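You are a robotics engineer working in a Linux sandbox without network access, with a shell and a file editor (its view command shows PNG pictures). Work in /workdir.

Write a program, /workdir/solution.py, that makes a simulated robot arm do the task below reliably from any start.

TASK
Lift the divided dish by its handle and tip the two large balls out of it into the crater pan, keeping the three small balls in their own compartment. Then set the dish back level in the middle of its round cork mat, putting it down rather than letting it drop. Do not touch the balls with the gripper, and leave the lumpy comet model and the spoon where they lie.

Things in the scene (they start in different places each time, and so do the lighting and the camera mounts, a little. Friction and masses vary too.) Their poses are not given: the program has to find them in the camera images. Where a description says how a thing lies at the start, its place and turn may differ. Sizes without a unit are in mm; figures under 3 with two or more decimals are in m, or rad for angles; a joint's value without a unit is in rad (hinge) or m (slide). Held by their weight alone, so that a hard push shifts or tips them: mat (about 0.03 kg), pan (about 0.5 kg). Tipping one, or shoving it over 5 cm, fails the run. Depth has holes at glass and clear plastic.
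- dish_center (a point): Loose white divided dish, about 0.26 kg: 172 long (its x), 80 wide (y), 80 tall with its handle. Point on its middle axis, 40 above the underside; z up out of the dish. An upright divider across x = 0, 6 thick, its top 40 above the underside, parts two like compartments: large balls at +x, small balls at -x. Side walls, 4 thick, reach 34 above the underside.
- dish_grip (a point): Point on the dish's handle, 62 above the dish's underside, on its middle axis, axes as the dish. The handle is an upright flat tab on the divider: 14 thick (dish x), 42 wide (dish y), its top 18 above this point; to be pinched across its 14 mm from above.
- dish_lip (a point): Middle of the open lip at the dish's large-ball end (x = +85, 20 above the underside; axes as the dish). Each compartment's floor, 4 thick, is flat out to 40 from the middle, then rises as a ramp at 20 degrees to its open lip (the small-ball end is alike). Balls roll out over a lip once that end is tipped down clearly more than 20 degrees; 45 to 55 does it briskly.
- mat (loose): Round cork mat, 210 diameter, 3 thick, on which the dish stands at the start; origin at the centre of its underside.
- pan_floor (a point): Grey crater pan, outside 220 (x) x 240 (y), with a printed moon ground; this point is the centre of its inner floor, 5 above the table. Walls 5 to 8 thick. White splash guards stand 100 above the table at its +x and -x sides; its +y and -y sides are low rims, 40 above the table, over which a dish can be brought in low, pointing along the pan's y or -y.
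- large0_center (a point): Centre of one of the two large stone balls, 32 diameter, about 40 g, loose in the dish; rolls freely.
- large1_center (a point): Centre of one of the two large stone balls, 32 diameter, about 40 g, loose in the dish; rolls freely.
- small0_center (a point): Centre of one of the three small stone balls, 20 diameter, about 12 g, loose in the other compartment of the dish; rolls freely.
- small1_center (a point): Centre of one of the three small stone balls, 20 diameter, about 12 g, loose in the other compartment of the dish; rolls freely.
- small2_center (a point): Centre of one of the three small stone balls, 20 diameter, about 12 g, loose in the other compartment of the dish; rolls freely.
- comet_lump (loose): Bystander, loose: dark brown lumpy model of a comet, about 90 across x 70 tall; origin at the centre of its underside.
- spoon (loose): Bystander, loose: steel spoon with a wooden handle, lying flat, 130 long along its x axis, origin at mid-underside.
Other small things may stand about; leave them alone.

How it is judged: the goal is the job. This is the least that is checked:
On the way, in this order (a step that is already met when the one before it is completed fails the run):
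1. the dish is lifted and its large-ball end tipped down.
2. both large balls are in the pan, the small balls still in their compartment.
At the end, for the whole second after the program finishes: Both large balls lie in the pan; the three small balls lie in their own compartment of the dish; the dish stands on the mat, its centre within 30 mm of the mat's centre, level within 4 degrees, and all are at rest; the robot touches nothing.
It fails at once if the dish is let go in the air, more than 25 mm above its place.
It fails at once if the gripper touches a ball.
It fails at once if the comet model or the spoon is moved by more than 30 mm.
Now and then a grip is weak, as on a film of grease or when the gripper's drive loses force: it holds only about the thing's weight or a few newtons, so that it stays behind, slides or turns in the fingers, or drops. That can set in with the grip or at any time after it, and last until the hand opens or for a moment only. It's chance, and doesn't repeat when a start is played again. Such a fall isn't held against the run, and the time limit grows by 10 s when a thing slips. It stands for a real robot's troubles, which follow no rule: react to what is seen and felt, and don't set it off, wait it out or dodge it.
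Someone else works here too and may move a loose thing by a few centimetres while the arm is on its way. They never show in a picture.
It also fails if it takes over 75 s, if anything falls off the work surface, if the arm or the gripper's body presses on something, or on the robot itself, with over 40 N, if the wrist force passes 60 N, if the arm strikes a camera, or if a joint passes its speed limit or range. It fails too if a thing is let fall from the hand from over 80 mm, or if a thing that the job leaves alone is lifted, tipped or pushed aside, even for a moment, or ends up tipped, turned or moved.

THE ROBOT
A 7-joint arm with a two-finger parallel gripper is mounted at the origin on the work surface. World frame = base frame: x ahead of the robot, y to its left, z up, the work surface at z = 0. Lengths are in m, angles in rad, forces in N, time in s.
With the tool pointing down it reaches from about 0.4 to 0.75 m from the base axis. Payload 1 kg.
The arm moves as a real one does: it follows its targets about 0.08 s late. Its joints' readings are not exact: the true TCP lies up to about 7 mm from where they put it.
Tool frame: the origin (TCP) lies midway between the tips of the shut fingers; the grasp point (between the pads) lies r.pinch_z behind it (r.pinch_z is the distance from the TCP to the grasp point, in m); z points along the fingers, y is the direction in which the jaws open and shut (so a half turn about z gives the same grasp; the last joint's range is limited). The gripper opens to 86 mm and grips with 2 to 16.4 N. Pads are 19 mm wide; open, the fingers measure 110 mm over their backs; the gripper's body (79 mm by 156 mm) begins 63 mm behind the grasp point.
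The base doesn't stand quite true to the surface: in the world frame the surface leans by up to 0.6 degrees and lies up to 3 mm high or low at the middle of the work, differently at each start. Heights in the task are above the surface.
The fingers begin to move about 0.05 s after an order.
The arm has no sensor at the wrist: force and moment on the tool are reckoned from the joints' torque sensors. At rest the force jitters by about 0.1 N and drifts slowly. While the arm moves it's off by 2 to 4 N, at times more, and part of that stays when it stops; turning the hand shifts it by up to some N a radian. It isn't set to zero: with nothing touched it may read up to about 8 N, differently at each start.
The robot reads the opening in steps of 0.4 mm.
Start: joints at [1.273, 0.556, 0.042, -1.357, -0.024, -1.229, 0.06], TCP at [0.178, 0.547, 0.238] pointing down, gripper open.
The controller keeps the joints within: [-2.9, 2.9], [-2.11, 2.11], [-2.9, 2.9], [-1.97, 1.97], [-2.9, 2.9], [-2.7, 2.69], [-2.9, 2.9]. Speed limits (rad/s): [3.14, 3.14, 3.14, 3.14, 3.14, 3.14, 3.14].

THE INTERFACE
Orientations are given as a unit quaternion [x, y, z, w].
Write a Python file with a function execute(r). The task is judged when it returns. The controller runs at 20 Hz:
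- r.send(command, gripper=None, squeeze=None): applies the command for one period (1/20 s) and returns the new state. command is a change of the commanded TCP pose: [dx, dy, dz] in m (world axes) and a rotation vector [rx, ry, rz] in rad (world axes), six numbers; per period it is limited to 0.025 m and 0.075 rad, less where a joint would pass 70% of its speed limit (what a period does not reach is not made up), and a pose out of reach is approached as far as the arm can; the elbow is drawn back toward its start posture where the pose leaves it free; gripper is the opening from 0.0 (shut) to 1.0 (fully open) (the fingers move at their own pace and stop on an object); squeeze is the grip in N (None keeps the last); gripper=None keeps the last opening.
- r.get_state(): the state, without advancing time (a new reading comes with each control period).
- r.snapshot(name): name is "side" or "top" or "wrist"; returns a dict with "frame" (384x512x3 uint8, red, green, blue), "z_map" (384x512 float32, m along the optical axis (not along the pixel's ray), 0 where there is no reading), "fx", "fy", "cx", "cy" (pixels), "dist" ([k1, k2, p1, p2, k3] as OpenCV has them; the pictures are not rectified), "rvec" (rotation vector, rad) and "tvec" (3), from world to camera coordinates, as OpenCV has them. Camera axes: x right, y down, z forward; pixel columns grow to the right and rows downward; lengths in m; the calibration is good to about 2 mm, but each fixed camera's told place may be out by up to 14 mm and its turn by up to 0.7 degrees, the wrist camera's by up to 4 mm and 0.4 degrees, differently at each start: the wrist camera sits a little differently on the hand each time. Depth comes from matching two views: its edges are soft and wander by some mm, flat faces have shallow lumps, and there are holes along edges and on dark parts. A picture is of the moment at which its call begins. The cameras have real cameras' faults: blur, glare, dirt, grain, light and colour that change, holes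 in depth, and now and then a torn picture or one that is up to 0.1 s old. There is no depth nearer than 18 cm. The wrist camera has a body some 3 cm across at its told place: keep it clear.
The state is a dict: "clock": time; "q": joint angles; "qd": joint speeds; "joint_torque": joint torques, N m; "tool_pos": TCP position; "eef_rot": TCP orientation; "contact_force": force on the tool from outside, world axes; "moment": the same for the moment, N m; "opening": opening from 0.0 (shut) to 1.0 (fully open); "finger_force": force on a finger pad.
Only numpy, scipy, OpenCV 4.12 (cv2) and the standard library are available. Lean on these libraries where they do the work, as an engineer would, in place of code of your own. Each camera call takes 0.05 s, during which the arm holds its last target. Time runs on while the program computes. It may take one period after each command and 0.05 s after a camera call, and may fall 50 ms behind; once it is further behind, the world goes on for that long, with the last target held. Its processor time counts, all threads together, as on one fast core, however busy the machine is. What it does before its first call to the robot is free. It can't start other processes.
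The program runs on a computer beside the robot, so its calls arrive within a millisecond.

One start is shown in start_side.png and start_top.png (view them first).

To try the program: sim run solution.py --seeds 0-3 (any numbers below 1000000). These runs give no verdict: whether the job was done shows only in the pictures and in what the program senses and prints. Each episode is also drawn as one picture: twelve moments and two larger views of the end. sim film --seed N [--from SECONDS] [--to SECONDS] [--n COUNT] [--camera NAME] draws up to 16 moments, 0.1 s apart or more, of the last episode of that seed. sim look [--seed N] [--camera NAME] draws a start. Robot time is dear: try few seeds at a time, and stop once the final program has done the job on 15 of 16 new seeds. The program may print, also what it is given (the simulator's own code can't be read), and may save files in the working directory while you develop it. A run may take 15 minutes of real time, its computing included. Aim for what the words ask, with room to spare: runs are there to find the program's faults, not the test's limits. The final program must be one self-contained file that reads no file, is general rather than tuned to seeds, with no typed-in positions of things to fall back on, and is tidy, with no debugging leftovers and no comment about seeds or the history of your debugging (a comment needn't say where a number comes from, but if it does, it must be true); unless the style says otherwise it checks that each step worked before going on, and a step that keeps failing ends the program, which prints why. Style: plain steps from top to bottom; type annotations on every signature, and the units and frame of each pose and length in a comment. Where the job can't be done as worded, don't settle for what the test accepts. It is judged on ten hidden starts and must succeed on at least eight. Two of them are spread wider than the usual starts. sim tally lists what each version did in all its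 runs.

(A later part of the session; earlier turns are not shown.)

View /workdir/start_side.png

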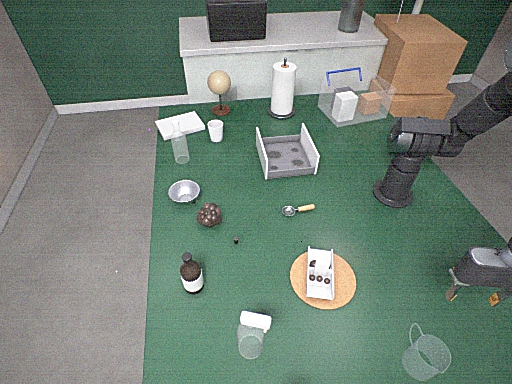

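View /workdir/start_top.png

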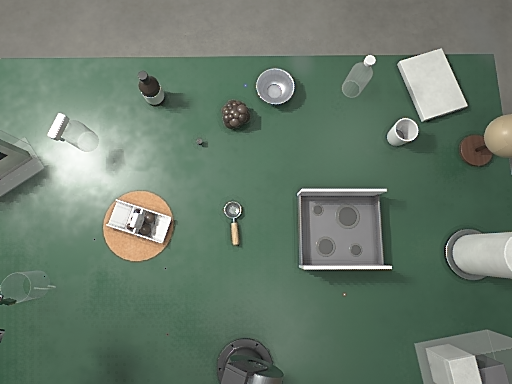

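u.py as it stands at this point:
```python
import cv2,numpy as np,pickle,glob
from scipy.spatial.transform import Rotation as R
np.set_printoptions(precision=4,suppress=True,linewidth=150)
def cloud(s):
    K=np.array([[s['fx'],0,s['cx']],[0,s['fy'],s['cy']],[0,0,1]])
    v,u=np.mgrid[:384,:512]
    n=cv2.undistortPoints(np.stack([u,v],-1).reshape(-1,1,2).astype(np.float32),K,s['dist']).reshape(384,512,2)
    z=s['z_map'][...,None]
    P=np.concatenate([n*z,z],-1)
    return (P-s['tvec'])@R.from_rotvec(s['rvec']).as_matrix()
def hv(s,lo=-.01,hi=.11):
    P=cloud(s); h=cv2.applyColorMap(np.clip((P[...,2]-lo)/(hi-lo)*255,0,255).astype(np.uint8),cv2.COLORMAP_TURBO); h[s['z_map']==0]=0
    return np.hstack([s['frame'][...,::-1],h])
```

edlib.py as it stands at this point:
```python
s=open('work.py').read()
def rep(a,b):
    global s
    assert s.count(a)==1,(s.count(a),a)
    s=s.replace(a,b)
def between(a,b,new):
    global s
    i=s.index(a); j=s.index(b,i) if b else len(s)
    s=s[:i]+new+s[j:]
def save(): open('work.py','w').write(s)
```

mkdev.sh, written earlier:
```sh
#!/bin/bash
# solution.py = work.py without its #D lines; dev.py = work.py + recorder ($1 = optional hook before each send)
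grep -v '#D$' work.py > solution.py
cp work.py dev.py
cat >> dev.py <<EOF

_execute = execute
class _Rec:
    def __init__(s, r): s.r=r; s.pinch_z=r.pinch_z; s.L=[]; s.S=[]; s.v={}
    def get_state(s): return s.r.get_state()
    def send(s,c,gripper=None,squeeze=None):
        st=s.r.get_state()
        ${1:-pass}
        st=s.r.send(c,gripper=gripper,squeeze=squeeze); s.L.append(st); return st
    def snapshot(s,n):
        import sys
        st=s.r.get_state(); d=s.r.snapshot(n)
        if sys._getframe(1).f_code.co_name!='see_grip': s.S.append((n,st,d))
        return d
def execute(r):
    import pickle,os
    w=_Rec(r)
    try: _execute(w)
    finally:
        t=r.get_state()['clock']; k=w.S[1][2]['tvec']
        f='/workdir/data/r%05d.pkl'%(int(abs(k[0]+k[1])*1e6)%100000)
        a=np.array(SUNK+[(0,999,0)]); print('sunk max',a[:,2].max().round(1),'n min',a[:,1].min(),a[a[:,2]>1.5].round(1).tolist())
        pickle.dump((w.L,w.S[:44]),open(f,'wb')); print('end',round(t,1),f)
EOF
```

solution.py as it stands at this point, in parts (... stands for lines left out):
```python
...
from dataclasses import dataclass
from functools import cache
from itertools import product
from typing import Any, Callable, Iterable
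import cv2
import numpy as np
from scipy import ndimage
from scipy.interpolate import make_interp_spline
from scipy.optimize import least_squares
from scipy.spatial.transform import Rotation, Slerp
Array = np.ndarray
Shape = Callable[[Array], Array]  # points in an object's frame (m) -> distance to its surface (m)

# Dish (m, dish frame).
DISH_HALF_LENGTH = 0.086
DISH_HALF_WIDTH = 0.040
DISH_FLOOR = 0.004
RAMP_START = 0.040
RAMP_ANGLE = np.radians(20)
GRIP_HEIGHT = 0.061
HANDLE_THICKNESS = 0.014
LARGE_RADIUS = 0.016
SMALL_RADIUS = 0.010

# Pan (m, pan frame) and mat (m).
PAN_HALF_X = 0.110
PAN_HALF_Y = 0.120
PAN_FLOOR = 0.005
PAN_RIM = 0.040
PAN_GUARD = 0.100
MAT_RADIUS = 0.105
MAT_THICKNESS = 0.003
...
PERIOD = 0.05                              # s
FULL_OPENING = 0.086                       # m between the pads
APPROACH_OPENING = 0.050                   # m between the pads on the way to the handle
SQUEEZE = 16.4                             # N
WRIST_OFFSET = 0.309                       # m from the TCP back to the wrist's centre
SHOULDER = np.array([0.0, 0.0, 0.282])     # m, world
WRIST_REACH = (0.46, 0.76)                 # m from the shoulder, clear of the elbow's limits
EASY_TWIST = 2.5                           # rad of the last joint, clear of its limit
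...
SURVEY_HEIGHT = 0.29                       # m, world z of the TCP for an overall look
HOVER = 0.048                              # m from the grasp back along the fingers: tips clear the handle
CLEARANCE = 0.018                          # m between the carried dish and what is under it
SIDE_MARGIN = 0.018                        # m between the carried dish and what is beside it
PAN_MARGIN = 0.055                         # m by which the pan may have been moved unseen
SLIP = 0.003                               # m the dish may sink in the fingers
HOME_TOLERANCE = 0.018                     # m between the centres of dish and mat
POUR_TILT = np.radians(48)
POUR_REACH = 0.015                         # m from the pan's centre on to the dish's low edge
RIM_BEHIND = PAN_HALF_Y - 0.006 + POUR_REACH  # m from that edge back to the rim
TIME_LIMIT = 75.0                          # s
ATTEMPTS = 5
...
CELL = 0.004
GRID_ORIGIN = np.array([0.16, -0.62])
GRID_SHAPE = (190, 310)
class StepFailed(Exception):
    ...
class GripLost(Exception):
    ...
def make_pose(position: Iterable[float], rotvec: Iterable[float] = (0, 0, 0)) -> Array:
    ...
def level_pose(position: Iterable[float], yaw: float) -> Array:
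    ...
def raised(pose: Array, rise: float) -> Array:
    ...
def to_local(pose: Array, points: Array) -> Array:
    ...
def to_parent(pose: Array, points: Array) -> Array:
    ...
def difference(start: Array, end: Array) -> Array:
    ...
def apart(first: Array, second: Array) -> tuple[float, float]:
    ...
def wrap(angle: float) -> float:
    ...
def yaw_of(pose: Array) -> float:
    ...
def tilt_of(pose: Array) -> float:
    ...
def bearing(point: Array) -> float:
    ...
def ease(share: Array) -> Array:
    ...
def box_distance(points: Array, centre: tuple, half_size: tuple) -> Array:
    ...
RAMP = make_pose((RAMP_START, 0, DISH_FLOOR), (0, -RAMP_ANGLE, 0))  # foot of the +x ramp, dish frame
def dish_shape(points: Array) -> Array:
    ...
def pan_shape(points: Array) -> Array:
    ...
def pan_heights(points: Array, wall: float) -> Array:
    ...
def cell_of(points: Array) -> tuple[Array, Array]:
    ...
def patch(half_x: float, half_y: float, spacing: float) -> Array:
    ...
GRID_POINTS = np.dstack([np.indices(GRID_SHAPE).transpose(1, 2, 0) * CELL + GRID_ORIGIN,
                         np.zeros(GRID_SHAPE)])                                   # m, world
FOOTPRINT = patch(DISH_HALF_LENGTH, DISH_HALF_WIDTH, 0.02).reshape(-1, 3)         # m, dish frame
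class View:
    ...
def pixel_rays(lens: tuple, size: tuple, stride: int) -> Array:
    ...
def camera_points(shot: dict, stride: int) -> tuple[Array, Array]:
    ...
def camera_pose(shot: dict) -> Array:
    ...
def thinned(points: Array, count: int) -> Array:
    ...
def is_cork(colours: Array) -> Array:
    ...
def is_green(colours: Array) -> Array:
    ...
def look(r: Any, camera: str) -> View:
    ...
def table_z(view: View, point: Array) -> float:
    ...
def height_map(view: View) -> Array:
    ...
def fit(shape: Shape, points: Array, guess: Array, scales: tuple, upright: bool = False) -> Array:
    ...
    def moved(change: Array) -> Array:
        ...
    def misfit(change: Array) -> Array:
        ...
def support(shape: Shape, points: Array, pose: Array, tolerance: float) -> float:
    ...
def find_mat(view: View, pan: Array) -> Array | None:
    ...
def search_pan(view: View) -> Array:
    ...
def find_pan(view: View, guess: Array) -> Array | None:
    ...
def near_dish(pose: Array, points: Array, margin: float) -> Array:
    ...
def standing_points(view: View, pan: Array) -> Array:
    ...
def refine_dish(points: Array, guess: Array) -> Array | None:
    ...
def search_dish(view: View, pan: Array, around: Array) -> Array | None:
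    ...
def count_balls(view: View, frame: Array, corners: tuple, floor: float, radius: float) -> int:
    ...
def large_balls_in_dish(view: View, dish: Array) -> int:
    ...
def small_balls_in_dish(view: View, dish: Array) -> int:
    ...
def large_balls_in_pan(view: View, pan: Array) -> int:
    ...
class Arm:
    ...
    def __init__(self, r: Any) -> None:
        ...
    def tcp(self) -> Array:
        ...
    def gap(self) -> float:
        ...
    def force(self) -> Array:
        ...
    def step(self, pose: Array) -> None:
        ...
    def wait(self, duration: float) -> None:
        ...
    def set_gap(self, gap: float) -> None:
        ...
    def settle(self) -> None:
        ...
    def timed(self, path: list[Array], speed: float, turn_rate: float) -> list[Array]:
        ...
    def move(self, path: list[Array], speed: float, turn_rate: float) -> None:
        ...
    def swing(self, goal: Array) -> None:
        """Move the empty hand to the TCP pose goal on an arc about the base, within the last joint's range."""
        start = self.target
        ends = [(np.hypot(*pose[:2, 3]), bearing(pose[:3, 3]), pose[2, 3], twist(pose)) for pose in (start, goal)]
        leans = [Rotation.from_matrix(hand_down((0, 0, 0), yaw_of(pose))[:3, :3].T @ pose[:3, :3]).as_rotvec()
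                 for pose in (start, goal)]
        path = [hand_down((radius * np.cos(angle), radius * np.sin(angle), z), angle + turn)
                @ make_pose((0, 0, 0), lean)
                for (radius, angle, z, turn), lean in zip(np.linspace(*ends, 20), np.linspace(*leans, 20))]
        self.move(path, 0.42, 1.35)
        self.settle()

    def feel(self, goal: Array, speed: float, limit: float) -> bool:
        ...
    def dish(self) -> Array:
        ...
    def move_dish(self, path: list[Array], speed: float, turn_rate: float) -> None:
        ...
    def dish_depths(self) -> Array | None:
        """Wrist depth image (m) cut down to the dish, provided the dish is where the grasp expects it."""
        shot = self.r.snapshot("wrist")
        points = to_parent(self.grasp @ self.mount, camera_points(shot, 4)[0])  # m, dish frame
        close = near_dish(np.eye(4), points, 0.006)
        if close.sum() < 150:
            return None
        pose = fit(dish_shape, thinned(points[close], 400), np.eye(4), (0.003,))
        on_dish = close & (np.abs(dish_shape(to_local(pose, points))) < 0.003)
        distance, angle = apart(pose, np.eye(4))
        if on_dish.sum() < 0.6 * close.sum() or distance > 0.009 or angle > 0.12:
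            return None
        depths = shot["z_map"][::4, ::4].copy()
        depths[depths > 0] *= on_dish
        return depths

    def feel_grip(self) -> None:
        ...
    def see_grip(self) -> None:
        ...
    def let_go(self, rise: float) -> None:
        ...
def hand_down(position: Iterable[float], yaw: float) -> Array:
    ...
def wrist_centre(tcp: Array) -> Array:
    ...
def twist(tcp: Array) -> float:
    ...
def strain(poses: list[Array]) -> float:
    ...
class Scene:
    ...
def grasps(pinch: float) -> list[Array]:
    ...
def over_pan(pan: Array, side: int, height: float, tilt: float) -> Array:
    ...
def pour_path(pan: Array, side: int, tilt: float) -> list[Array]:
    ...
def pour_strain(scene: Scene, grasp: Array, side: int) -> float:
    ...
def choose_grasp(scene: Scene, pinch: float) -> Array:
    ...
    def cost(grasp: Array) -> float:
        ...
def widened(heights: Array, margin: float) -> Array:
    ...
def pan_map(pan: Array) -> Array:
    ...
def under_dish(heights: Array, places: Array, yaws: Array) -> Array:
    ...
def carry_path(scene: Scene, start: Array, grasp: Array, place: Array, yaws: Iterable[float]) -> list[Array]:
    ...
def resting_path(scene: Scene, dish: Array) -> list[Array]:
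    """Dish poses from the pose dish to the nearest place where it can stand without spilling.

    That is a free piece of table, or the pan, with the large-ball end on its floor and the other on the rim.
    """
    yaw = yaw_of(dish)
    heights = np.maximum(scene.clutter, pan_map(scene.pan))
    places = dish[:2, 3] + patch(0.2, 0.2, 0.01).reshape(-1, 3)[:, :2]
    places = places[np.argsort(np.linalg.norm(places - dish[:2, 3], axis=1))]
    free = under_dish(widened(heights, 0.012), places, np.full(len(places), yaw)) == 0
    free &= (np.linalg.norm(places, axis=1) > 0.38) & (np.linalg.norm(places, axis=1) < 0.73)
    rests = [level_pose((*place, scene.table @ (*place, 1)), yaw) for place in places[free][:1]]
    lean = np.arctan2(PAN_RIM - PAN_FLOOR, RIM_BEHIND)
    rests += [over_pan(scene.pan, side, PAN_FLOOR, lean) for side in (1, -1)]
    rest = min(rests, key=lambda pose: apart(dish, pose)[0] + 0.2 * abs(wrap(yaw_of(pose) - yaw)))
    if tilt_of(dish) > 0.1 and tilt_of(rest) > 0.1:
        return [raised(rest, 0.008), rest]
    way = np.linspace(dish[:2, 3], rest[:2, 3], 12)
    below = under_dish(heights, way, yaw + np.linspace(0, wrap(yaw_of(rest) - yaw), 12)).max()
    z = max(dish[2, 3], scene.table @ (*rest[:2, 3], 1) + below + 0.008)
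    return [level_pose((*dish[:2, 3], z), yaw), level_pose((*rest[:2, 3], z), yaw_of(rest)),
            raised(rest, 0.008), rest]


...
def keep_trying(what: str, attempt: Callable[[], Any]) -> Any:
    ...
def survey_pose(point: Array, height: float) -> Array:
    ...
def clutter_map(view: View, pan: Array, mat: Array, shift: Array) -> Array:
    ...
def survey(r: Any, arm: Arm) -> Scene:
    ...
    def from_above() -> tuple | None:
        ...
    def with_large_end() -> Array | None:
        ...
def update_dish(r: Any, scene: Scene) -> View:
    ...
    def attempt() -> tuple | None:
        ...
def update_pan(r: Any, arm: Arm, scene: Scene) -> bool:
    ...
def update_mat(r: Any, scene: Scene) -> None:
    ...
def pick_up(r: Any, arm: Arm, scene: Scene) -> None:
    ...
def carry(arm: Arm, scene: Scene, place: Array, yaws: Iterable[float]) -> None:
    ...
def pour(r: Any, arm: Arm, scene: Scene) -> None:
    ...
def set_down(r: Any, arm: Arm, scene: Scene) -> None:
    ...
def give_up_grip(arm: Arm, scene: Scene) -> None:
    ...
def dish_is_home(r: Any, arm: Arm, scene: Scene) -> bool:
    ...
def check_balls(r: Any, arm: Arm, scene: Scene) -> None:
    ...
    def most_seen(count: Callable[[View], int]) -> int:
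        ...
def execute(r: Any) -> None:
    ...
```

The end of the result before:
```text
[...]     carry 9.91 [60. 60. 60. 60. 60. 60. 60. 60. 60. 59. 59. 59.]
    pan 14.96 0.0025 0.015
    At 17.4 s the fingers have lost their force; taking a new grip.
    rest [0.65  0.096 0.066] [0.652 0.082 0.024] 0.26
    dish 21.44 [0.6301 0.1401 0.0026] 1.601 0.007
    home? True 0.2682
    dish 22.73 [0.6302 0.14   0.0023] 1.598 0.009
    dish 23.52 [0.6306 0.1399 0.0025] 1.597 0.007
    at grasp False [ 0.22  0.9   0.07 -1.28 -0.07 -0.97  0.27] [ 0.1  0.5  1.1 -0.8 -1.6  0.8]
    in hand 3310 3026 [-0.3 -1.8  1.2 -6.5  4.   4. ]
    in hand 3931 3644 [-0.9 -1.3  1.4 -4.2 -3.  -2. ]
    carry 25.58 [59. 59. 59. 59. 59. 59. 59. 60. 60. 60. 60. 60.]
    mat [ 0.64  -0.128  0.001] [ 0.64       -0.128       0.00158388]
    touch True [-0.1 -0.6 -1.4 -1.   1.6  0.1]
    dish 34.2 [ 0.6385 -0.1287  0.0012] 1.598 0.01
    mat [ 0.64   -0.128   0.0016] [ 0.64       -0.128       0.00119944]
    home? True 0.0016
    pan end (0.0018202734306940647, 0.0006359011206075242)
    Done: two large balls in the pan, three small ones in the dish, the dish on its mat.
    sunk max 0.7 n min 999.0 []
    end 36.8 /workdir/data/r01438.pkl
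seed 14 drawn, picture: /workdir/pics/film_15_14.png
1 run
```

```bash
cd /workdir; sim film --seed 10 --from 19 --to 23.5 --n 12 --camera wrist; sim film --seed 14 --from 16.8 --to 20.1 --n 12 --camera wrist; python3 -c "
from u import *
L,X=pickle.load(open('data/r90744.pkl','rb'))
w=[d for n,s,d in X if n=='wrist']
cv2.imwrite('m.png',cv2.resize(np.vstack([hv(w[1]),hv(w[2]),hv(w[-1])]),None,fx=1.3,fy=1.3))"
```

View /workdir/pics/film_14_10.png

```text
picture: /workdir/pics/part_3_10.png
picture: /workdir/pics/part_4_14.png
```

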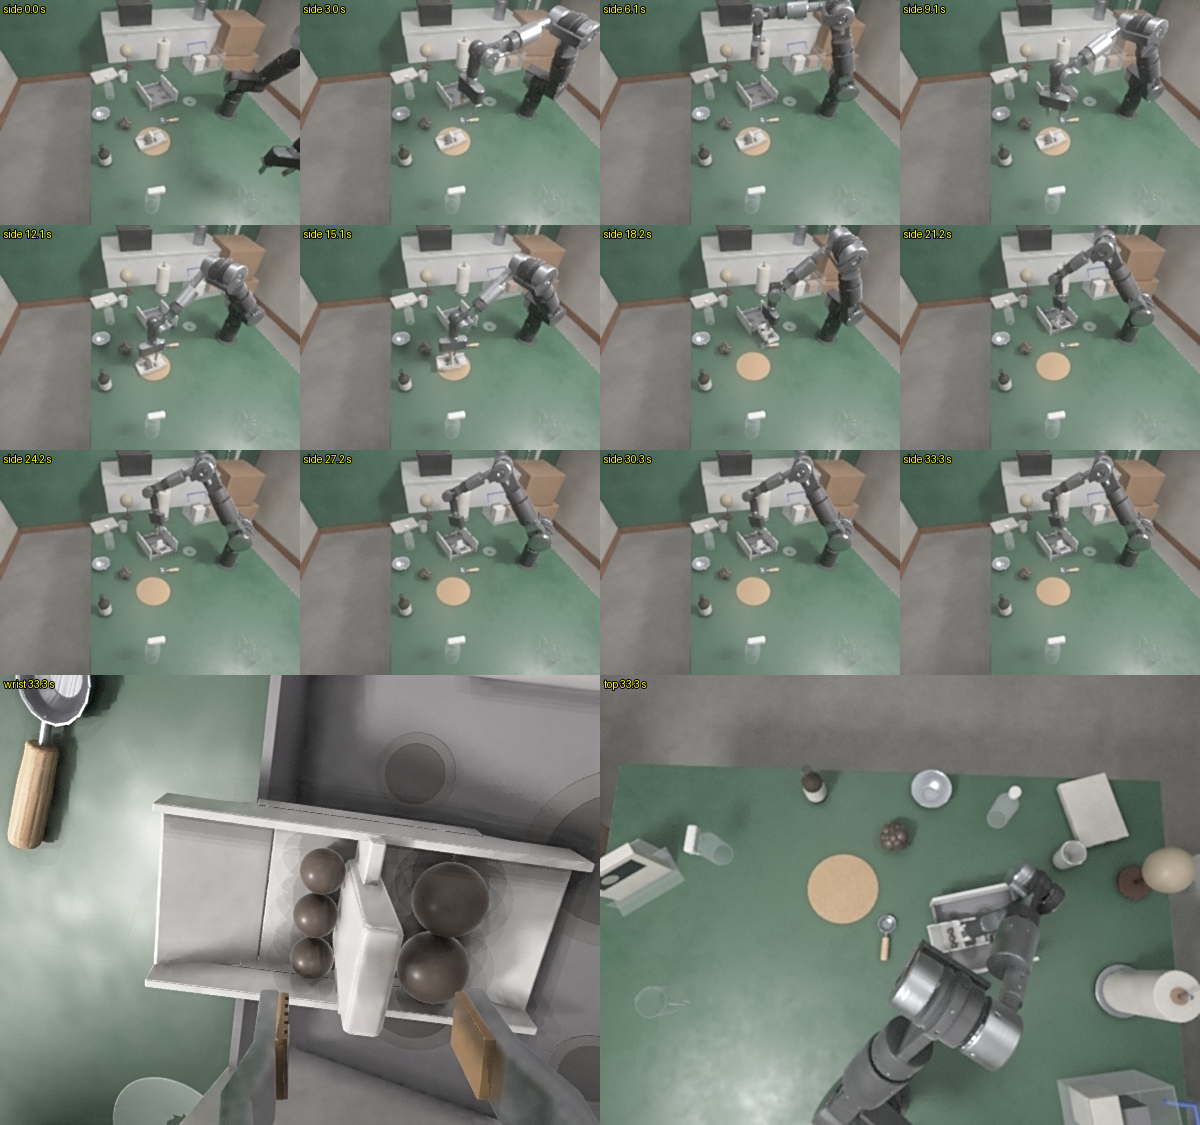

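```bash
cd /workdir; cat > off2.py <<'E'
from u import *
import work as S
class Fake:
    def __init__(s,d): s.d=d
    def snapshot(s,n): return s.d
L,X=pickle.load(open('data/r31492.pkl','rb'))
w=[d for n,s,d in X if n=='wrist']
d=w[3];v=S.look(Fake(d),'wrist');T=S.search_dish(v,S.level_pose((0,-1,0),0),np.array([.466,.204,0]))
K=np.array([[d['fx'],0,d['cx']],[0,d['fy'],d['cy']],[0,0,1]])
out=[]
for d in (w[3],w[4]):
  for y in (-.04,.04):
    xs,zs=np.meshgrid(np.arange(-.1,.1,.0002),np.arange(.045,-.01,-.0002))
    P=S.to_parent(T,np.c_[xs.ravel(),xs.ravel()*0+y,zs.ravel()])
    uv=cv2.projectPoints(P,d['rvec'],d['tvec'],K,d['dist'])[0].reshape(*xs.shape,2).astype(np.float32)
    o=cv2.remap(d['frame'][...,::-1].copy(),uv[...,0],uv[...,1],cv2.INTER_CUBIC);o[225]=(0,0,255);o[145]=(255,0,0);out.append(o)
cv2.imwrite('m.png',np.vstack(out))
E
python3 off2.py
```

View /workdir/m.png

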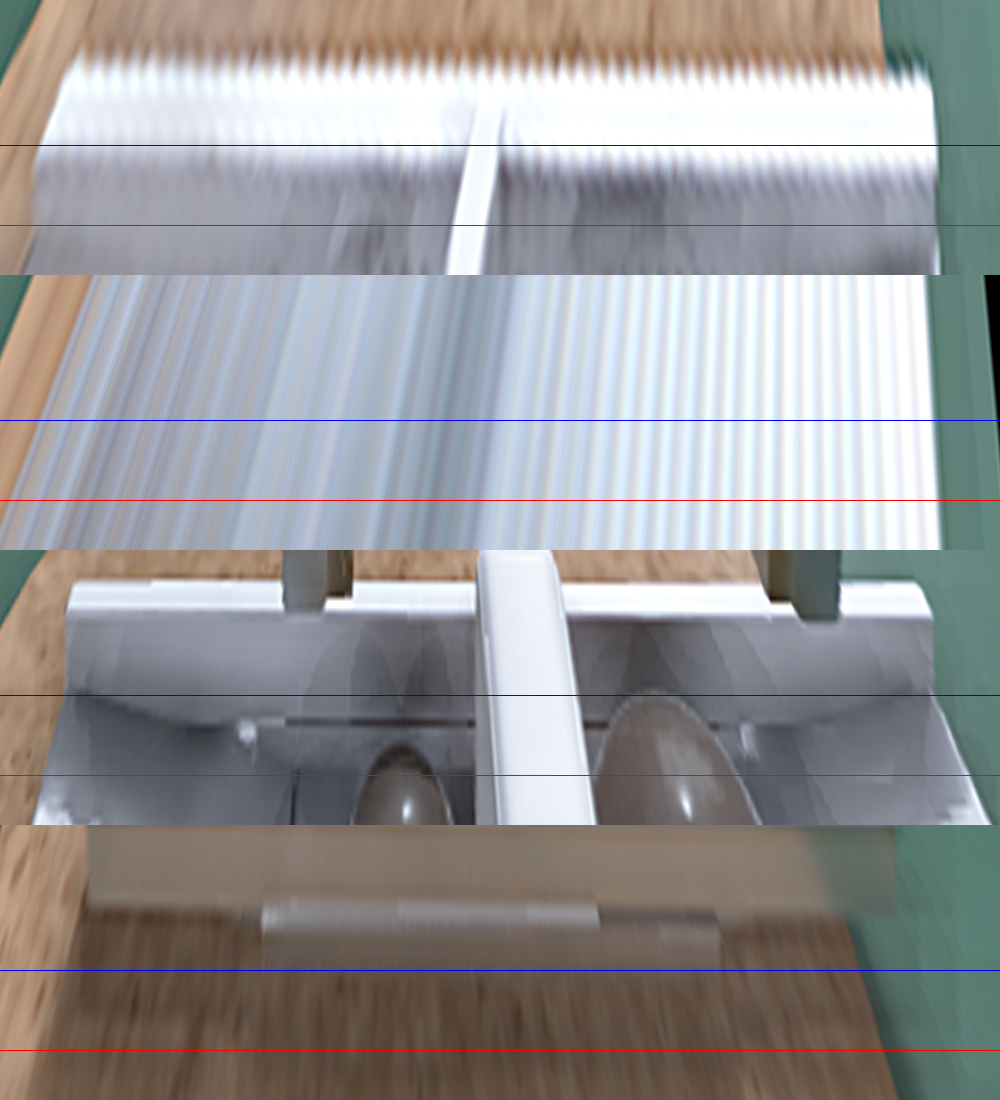

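```bash
cd /workdir; cat > ed.py <<'E'
from edlib import *
rep('''        ends = [(np.hypot(*pose[:2, 3]), bearing(pose[:3, 3]), pose[2, 3], twist(pose)) for pose in (start, goal)]
''','''        ends = [(np.hypot(*pose[:2, 3]), bearing(pose[:3, 3]), pose[2, 3],
                 wrap(yaw_of(pose) - bearing(pose[:3, 3]))) for pose in (start, goal)]
''')
rep('''    lean = np.arctan2(PAN_RIM - PAN_FLOOR, RIM_BEHIND)
    rests += [over_pan(scene.pan, side, PAN_FLOOR, lean) for side in (1, -1)]
''','''    rests += [over_pan(scene.pan, side, PAN_FLOOR - DISH_UNDERCUT, RAMP_ANGLE) for side in (1, -1)]
''')
rep("RAMP_START = 0.040\n","DISH_UNDERCUT = 0.010  # about how far the underside is cut back below the ramps\nRAMP_START = 0.040\n")
rep("distance > 0.009 or angle > 0.12","distance > 0.014 or angle > 0.12")
save()
E
python3 ed.py; rm data/r*
./mkdev.sh "$(sed s/DELAY/6.5/ hook.txt)"; sim run dev.py --seeds 10 | grep -v "in hand"
./mkdev.sh; sim run dev.py --seeds 16-25 > log1.txt; grep -E "^seed.*: |peaks|Done|Stopped|At |sunk|unseen|None|Error|pan end|side" log1.txt
```

```text
seed 10: ran (49.33 s, 1.33 s of it while the program computed)
  peaks (forces smoothed over 0.04 s; joint_speed as a share of its limit): {'wrist_N': 5.59, 'joint_speed': 0.36}
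  printed:
    survey [ 0.454 -0.259 -0.003] 0.24 [0.564 0.136 0.001] [-0.004  0.009] [-0.012  0.004 -0.001]
    counts [2, 0]
    dish 10.42 [0.5841 0.1392 0.0008] 0.221 0.02
    dish 11.19 [0.5842 0.1394 0.0008] 0.22 0.021
    at grasp False [ 0.17  0.81  0.16 -1.48 -0.14 -0.88 -1.42] [ 0.4  0.5  0.3 -0.7 -1.1  0. ]
    pan 13.14 0.0013 0.006
    side -1 0.02
    carry 13.19 [31. 31. 26. 21. 26. 38. 51. 60. 59. 59. 59. 59.]
    At 19.2 s the fingers have lost their force; taking a new grip.
    rest [ 0.426 -0.163  0.059] [ 0.438 -0.195  0.021] 0.35
    dish 23.43 [ 0.4368 -0.1977  0.0166] -1.333 0.323
    home? False 0.3572
    dish 24.56 [ 0.4403 -0.1973  0.0186] -1.367 0.321
    dish 25.33 [ 0.4387 -0.1979  0.0186] -1.332 0.32
    at grasp False [-0.59  0.74  0.09 -1.59  0.18 -1.05 -0.87] [-0.3  0.6  0.1  0.2  1.2  0.7]
    pan 27.28 0.0021 0.008
    side -1 0.02
    carry 27.34 [59. 59. 59. 59. 59. 59. 59. 59. 59. 59. 59. 59.]
    pan 29.89 0.0025 0.011
    tilted 33.94 [-0.88  1.01  0.34 -1.1   0.24 -1.72 -0.88] [-0.6  0.7 -0.  -0.5  1.1  1.4]
    carry 37.22 [59. 59. 59. 59. 59. 59. 59. 59. 60. 55. 43. 31.]
    mat [0.564  0.136  0.0009] [0.568      0.136      0.00075223]
    touch True [ 1.1 -0.4 -0.   0.1 -3.2 -0.2]
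    dish 44.73 [0.5657 0.1376 0.0007] -1.329 0.02
    mat [0.568  0.136  0.0008] [0.568      0.136      0.00067407]
    home? True 0.0028
    pan end (0.0049670038445910735, 0.0026483480921989295)
    Done: two large balls in the pan, three small ones in the dish, the dish on its mat.
    sunk max 0.7 n min 999.0 []
    end 48.0 /workdir/data/r90744.pkl
seed 10 drawn, picture: /workdir/pics/film_16_10.png
1 run
seed 16: ran (34.86 s, 1.01 s of it while the program computed)
  peaks (forces smoothed over 0.04 s; joint_speed as a share of its limit): {'wrist_N': 6.07, 'joint_speed': 0.24}; upsets: ['pan was moved 20 mm at 12.3 s']
    side -1 0.14
    pan end (0.004619595933518072, 0.005775422787485967)
    Done: two large balls in the pan, three small ones in the dish, the dish on its mat.
    sunk max 0.9 n min 999.0 []
seed 17: ran (40.22 s, 0.87 s of it while the program computed)
  peaks (forces smoothed over 0.04 s; joint_speed as a share of its limit): {'wrist_N': 5.43, 'joint_speed': 0.35}
    side -1 0.01
    pan end (0.0006897673001204478, 0.0016804523050277435)
    Done: two large balls in the pan, three small ones in the dish, the dish on its mat.
    sunk max 0.8 n min 999.0 []
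seed 18: ran (36.44 s, 0.99 s of it while the program computed)
  peaks (forces smoothed over 0.04 s; joint_speed as a share of its limit): {'wrist_N': 7.19, 'joint_speed': 0.36}; upsets: ['pan was moved 35 mm at 15.0 s']
    side 1 0.01
    pan end (0.001940278848919217, 0.008819606638120151)
    Done: two large balls in the pan, three small ones in the dish, the dish on its mat.
    sunk max 0.9 n min 999.0 []
seed 19: ran (37.56 s, 0.96 s of it while the program computed)
  peaks (forces smoothed over 0.04 s; joint_speed as a share of its limit): {'wrist_N': 5.14, 'joint_speed': 0.32}
    side -1 0.02
    pan end (0.0032387096737917288, 0.015142957085276366)
    Done: two large balls in the pan, three small ones in the dish, the dish on its mat.
    sunk max 0.8 n min 999.0 []
seed 20: ran (35.24 s, 0.89 s of it while the program computed)
  peaks (forces smoothed over 0.04 s; joint_speed as a share of its limit): {'wrist_N': 5.27, 'joint_speed': 0.31}; upsets: ['pan was moved 26 mm at 12.4 s']
    side -1 0.0
    pan end (0.002140717673834056, 0.00448592516333547)
    Done: two large balls in the pan, three small ones in the dish, the dish on its mat.
    sunk max 0.7 n min 999.0 []
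seed 21: ran (36.77 s, 0.97 s of it while the program computed)
  peaks (forces smoothed over 0.04 s; joint_speed as a share of its limit): {'wrist_N': 6.42, 'joint_speed': 0.32}
    side 1 0.01
    pan end (0.0024130624978401876, 0.004107779730692135)
    Done: two large balls in the pan, three small ones in the dish, the dish on its mat.
    sunk max 0.7 n min 999.0 []
seed 22: ran (35.63 s, 0.98 s of it while the program computed)
  peaks (forces smoothed over 0.04 s; joint_speed as a share of its limit): {'wrist_N': 5.42, 'joint_speed': 0.34}
    side 1 0.0
    pan end (0.0015221434061797638, 0.0009698193312583445)
    Done: two large balls in the pan, three small ones in the dish, the dish on its mat.
    sunk max 0.8 n min 999.0 []
seed 23: ran (43.61 s, 0.86 s of it while the program computed)
  peaks (forces smoothed over 0.04 s; joint_speed as a share of its limit): {'wrist_N': 5.75, 'joint_speed': 0.36}; upsets: ['pan was moved 27 mm at 19.2 s']
    side -1 0.01
    pan end (0.0017324544162663612, 0.010848798832736838)
    Done: two large balls in the pan, three small ones in the dish, the dish on its mat.
    sunk max 0.9 n min 999.0 []
seed 24: ran (38.75 s, 0.85 s of it while the program computed)
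  peaks (forces smoothed over 0.04 s; joint_speed as a share of its limit): {'wrist_N': 5.82, 'joint_speed': 0.45}; upsets: ['pan was moved 35 mm at 15.0 s']
    side -1 0.02
    pan end (0.004283477142619001, 0.01517779189014009)
    Done: two large balls in the pan, three small ones in the dish, the dish on its mat.
    sunk max 0.6 n min 999.0 []
seed 25: ran (44.4 s, 1.4 s of it while the program computed)
  peaks (forces smoothed over 0.04 s; joint_speed as a share of its limit): {'wrist_N': 14.51, 'joint_speed': 0.29}
    side -1 0.01
    At 11.8 s the fingers have lost their force; taking a new grip.
    side -1 0.01
    pan end (0.002844195632847553, 0.0023832047381623397)
    Done: two large balls in the pan, three small ones in the dish, the dish on its mat.
    sunk max 0.8 n min 999.0 []
seed 16 drawn, picture: /workdir/pics/film_26_16.png
seed 17 drawn, picture: /workdir/pics/film_26_17.png
seed 18 drawn, picture: /workdir/pics/film_26_18.png
seed 19 drawn, picture: /workdir/pics/film_26_19.png
seed 20 drawn, picture: /workdir/pics/film_26_20.png
seed 21 drawn, picture: /workdir/pics/film_26_21.png
seed 22 drawn, picture: /workdir/pics/film_26_22.png
seed 23 drawn, picture: /workdir/pics/film_26_23.png
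seed 24 drawn, picture: /workdir/pics/film_26_24.png
seed 25 drawn, picture: /workdir/pics/film_26_25.png
```

```bash
cd /workdir; sed -n '/^seed 25: /,/ end /p' log1.txt; grep -E "^seed.*: |upsets|^ +pan [0-9]|touch|home|at grasp" log1.txt | cut -c1-130; sim tally | tail -5
```

View /workdir/pics/film_26_25.png

```text
seed 25: ran (44.4 s, 1.4 s of it while the program computed)
  peaks (forces smoothed over 0.04 s; joint_speed as a share of its limit): {'wrist_N': 14.51, 'joint_speed': 0.29}
  printed:
    survey [ 0.527 -0.194 -0.001] 0.2 [0.388 0.232 0.002] [0.004 0.011] [0.    0.004 0.004]
    counts [0, 2]
    dish 9.03 [0.3824 0.2395 0.0023] -0.981 0.019
    dish 9.79 [0.3824 0.2399 0.0024] -0.983 0.017
    at grasp False [ 0.64  0.62 -0.04 -1.92  0.05 -0.61 -0.02] [-0.2  0.3  0.2 -0.3  0.9  0.2]
    in hand 2851 2472 [ 0.1  1.1  0.4  4.6 -1.8 -0.1]
    in hand 3519 3180 [-2.3  5.7  1.1  0.9  3.3  4.6]
    pan 11.74 0.0008 0.002
    side -1 0.01
    carry 11.8 [21. 21. 21. 24. 29. 31. 38. 51. 61. 61. 61. 61.]
    At 11.8 s the fingers have lost their force; taking a new grip.
    rest [0.382 0.24  0.003] [ 0.382  0.24  -0.001] 0.0
    dish 14.98 [0.3806 0.242  0.002 ] -0.979 0.021
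    mat [0.388  0.232  0.0019] [0.388      0.232      0.00200642]
    home? False 0.0124
    dish 16.06 [0.3817 0.2417 0.0023] -0.982 0.018
    dish 16.83 [0.382  0.2415 0.0024] -0.982 0.02
    at grasp False [ 0.67  0.64 -0.09 -1.9   0.1  -0.62 -0.06] [-0.3  0.2  0.3 -0.3  0.9  0.2]
    in hand 2864 2491 [-0.9  1.5  0.4  9.3  3.6 -5.3]
    in hand 3542 3095 [-1.4  1.   0.5  6.5  0.5  1.5]
    pan 18.78 0.0003 0.005
    side -1 0.01
    carry 18.84 [21. 21. 21. 24. 29. 31. 38. 51. 61. 61. 61. 61.]
    pan 24.34 0.0021 0.002
    tilted 28.39 [-0.78  1.02  0.39 -1.05  0.3  -1.67 -0.73] [-0.5  0.6 -0.  -0.9  0.8  1.2]
    carry 31.67 [61. 61. 61. 61. 61. 61. 61. 61. 58. 44. 31. 31.]
    mat [0.388 0.232 0.002] [0.392      0.232      0.00235834]
    touch True [ 0.9 -0.3 -0.1  0.4 -1.9 -0.7]
    dish 39.65 [0.3909 0.2336 0.0019] -1.366 0.019
    mat [0.392  0.232  0.0024] [0.388      0.232      0.00216733]
    home? True 0.0033
    pan end (0.002844195632847553, 0.0023832047381623397)
seed 16: ran (34.86 s, 1.01 s of it while the program computed)
  peaks (forces smoothed over 0.04 s; joint_speed as a share of its limit): {'wrist_N': 6.07, 'joint_speed': 0.24}; upsets: ['pan 
    at grasp False [-0.29  0.79 -0.04 -1.54  0.03 -0.84 -0.21] [-0.1  0.   0.3  0.1 -0.2  0.7]
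    pan 9.63 0.0004 0.007
    pan 15.08 0.02 0.004
    pan 15.13 0.0196 0.005
    touch True [ 0.5 -0.1 -0.9 -0.4 -0.6 -0.9]
    home? True 0.0035
seed 17: ran (40.22 s, 0.87 s of it while the program computed)
    at grasp False [ 0.49  0.89 -0.02 -1.31  0.02 -0.97  1.49] [-1.4  0.3  0.   1.9 -1.8  0.3]
    pan 13.09 0.0002 0.006
    pan 19.69 0.0022 0.001
    touch True [ 2.  -0.5 -1.7 -2.3 -2.3 -0.3]
    home? True 0.004
seed 18: ran (36.44 s, 0.99 s of it while the program computed)
  peaks (forces smoothed over 0.04 s; joint_speed as a share of its limit): {'wrist_N': 7.19, 'joint_speed': 0.36}; upsets: ['pan 
    at grasp False [-0.31  0.78  0.1  -1.53 -0.09 -0.84 -1.46] [-0.7  0.1 -0.1  0.2  1.9  0. ]
    pan 10.66 0.0007 0.012
    pan 16.66 0.0354 0.003
    pan 16.71 0.0355 0.001
    touch True [ 1.5 -0.2 -0.7 -2.6 -1.1  0.2]
    home? True 0.0009
seed 19: ran (37.56 s, 0.96 s of it while the program computed)
    at grasp False [-0.32  0.87  0.1  -1.35 -0.09 -0.93 -0.9 ] [-1.1  0.3 -0.3  1.9  2.1  0.1]
    pan 10.23 0.0004 0.018
    pan 16.99 0.0008 0.014
    touch True [ 2.1 -1.2  0.2 -4.1 -3.1 -0.8]
    home? True 0.0055
seed 20: ran (35.24 s, 0.89 s of it while the program computed)
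  peaks (forces smoothed over 0.04 s; joint_speed as a share of its limit): {'wrist_N': 5.27, 'joint_speed': 0.31}; upsets: ['pan 
    at grasp False [-0.26  0.84  0.06 -1.41 -0.07 -0.9  -0.8 ] [-1.2  0.3 -0.4  2.   2.2  0.3]
    pan 9.89 0.0013 0.009
    pan 15.19 0.0269 0.009
    pan 15.24 0.0263 0.006
    touch True [ 1.9 -0.2  0.2 -2.7 -3.1 -0.1]
    home? True 0.0046
seed 21: ran (36.77 s, 0.97 s of it while the program computed)
    at grasp False [ 0.19  0.8   0.1  -1.49 -0.09 -0.87 -0.75] [-0.2  0.4  0.1 -0.8  0.6  0.3]
    pan 11.38 0.0008 0.003
    pan 17.73 0.0022 0.017
    touch True [ 1.6 -0.3 -0.7 -0.8 -4.  -1.3]
    home? True 0.003
seed 22: ran (35.63 s, 0.98 s of it while the program computed)
    at grasp False [-0.13  0.79 -0.15 -1.6   0.14 -0.78  1.04] [-0.4  0.1  0.7  1.2 -1.2 -0.3]
    pan 10.17 0.0007 0.005
    pan 16.62 0.003 0.007
    touch True [ 0.6 -0.  -2.5 -0.7 -1.2 -0.2]
    home? True 0.0043
seed 23: ran (43.61 s, 0.86 s of it while the program computed)
  peaks (forces smoothed over 0.04 s; joint_speed as a share of its limit): {'wrist_N': 5.75, 'joint_speed': 0.36}; upsets: ['pan 
    at grasp False [ 0.59  0.86 -0.03 -1.37  0.03 -0.93  1.62] [-0.5  0.4  0.4  1.6  0.7  0.3]
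    pan 14.27 0.0006 0.006
    pan 21.67 0.0262 0.017
    pan 21.72 0.0264 0.006
    touch True [ 1.1 -0.2 -1.6 -0.1 -3.3 -0.6]
    home? True 0.0029
seed 24: ran (38.75 s, 0.85 s of it while the program computed)
  peaks (forces smoothed over 0.04 s; joint_speed as a share of its limit): {'wrist_N': 5.82, 'joint_speed': 0.45}; upsets: ['pan 
    at grasp False [-0.14  0.89 -0.08 -1.34  0.08 -0.92  1.44] [ 0.8  1.  -1.   2.1 -0.6  0.5]
    pan 10.78 0.0002 0.01
    pan 18.18 0.0301 0.076
    pan 18.23 0.0295 0.081
    touch True [-0.7 -1.  -1.2 -0.6 -2.  -0.1]
    home? True 0.0038
seed 25: ran (44.4 s, 1.4 s of it while the program computed)
    at grasp False [ 0.64  0.62 -0.04 -1.92  0.05 -0.61 -0.02] [-0.2  0.3  0.2 -0.3  0.9  0.2]
    pan 11.74 0.0008 0.002
    home? False 0.0124
    at grasp False [ 0.67  0.64 -0.09 -1.9   0.1  -0.62 -0.06] [-0.3  0.2  0.3 -0.3  0.9  0.2]
    pan 18.78 0.0003 0.005
    pan 24.34 0.0021 0.002
    touch True [ 0.9 -0.3 -0.1  0.4 -1.9 -0.7]
    home? True 0.0033
seed 16 drawn, picture: /workdir/pics/film_26_16.png
seed 17 drawn, picture: /workdir/pics/film_26_17.png
seed 18 drawn, picture: /workdir/pics/film_26_18.png
seed 19 drawn, picture: /workdir/pics/film_26_19.png
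seed 20 drawn, picture: /workdir/pics/film_26_20.png
seed 21 drawn, picture: /workdir/pics/film_26_21.png
seed 22 drawn, picture: /workdir/pics/film_26_22.png
seed 23 drawn, picture: /workdir/pics/film_26_23.png
seed 24 drawn, picture: /workdir/pics/film_26_24.png
seed 25 drawn, picture: /workdir/pics/film_26_25.png
version 7, dev.py: 1 runs, on seeds 10; peak wrist force 6 N, highest fall 1 mm, largest shift of a thing to be left alone 0 mm
version 8, dev.py: 1 runs, on seeds 14; peak wrist force 6 N, highest fall 28 mm, largest shift of a thing to be left alone 0 mm
version 9, dev.py: 1 runs, on seeds 10; peak wrist force 6 N, highest fall 29 mm, largest shift of a thing to be left alone 0 mm
version 10, dev.py: 10 runs, on seeds 16-25; peak wrist force 14 N, highest fall 40 mm, largest shift of a thing to be left alone 0 mm
The program as it stands hasn't run.
```

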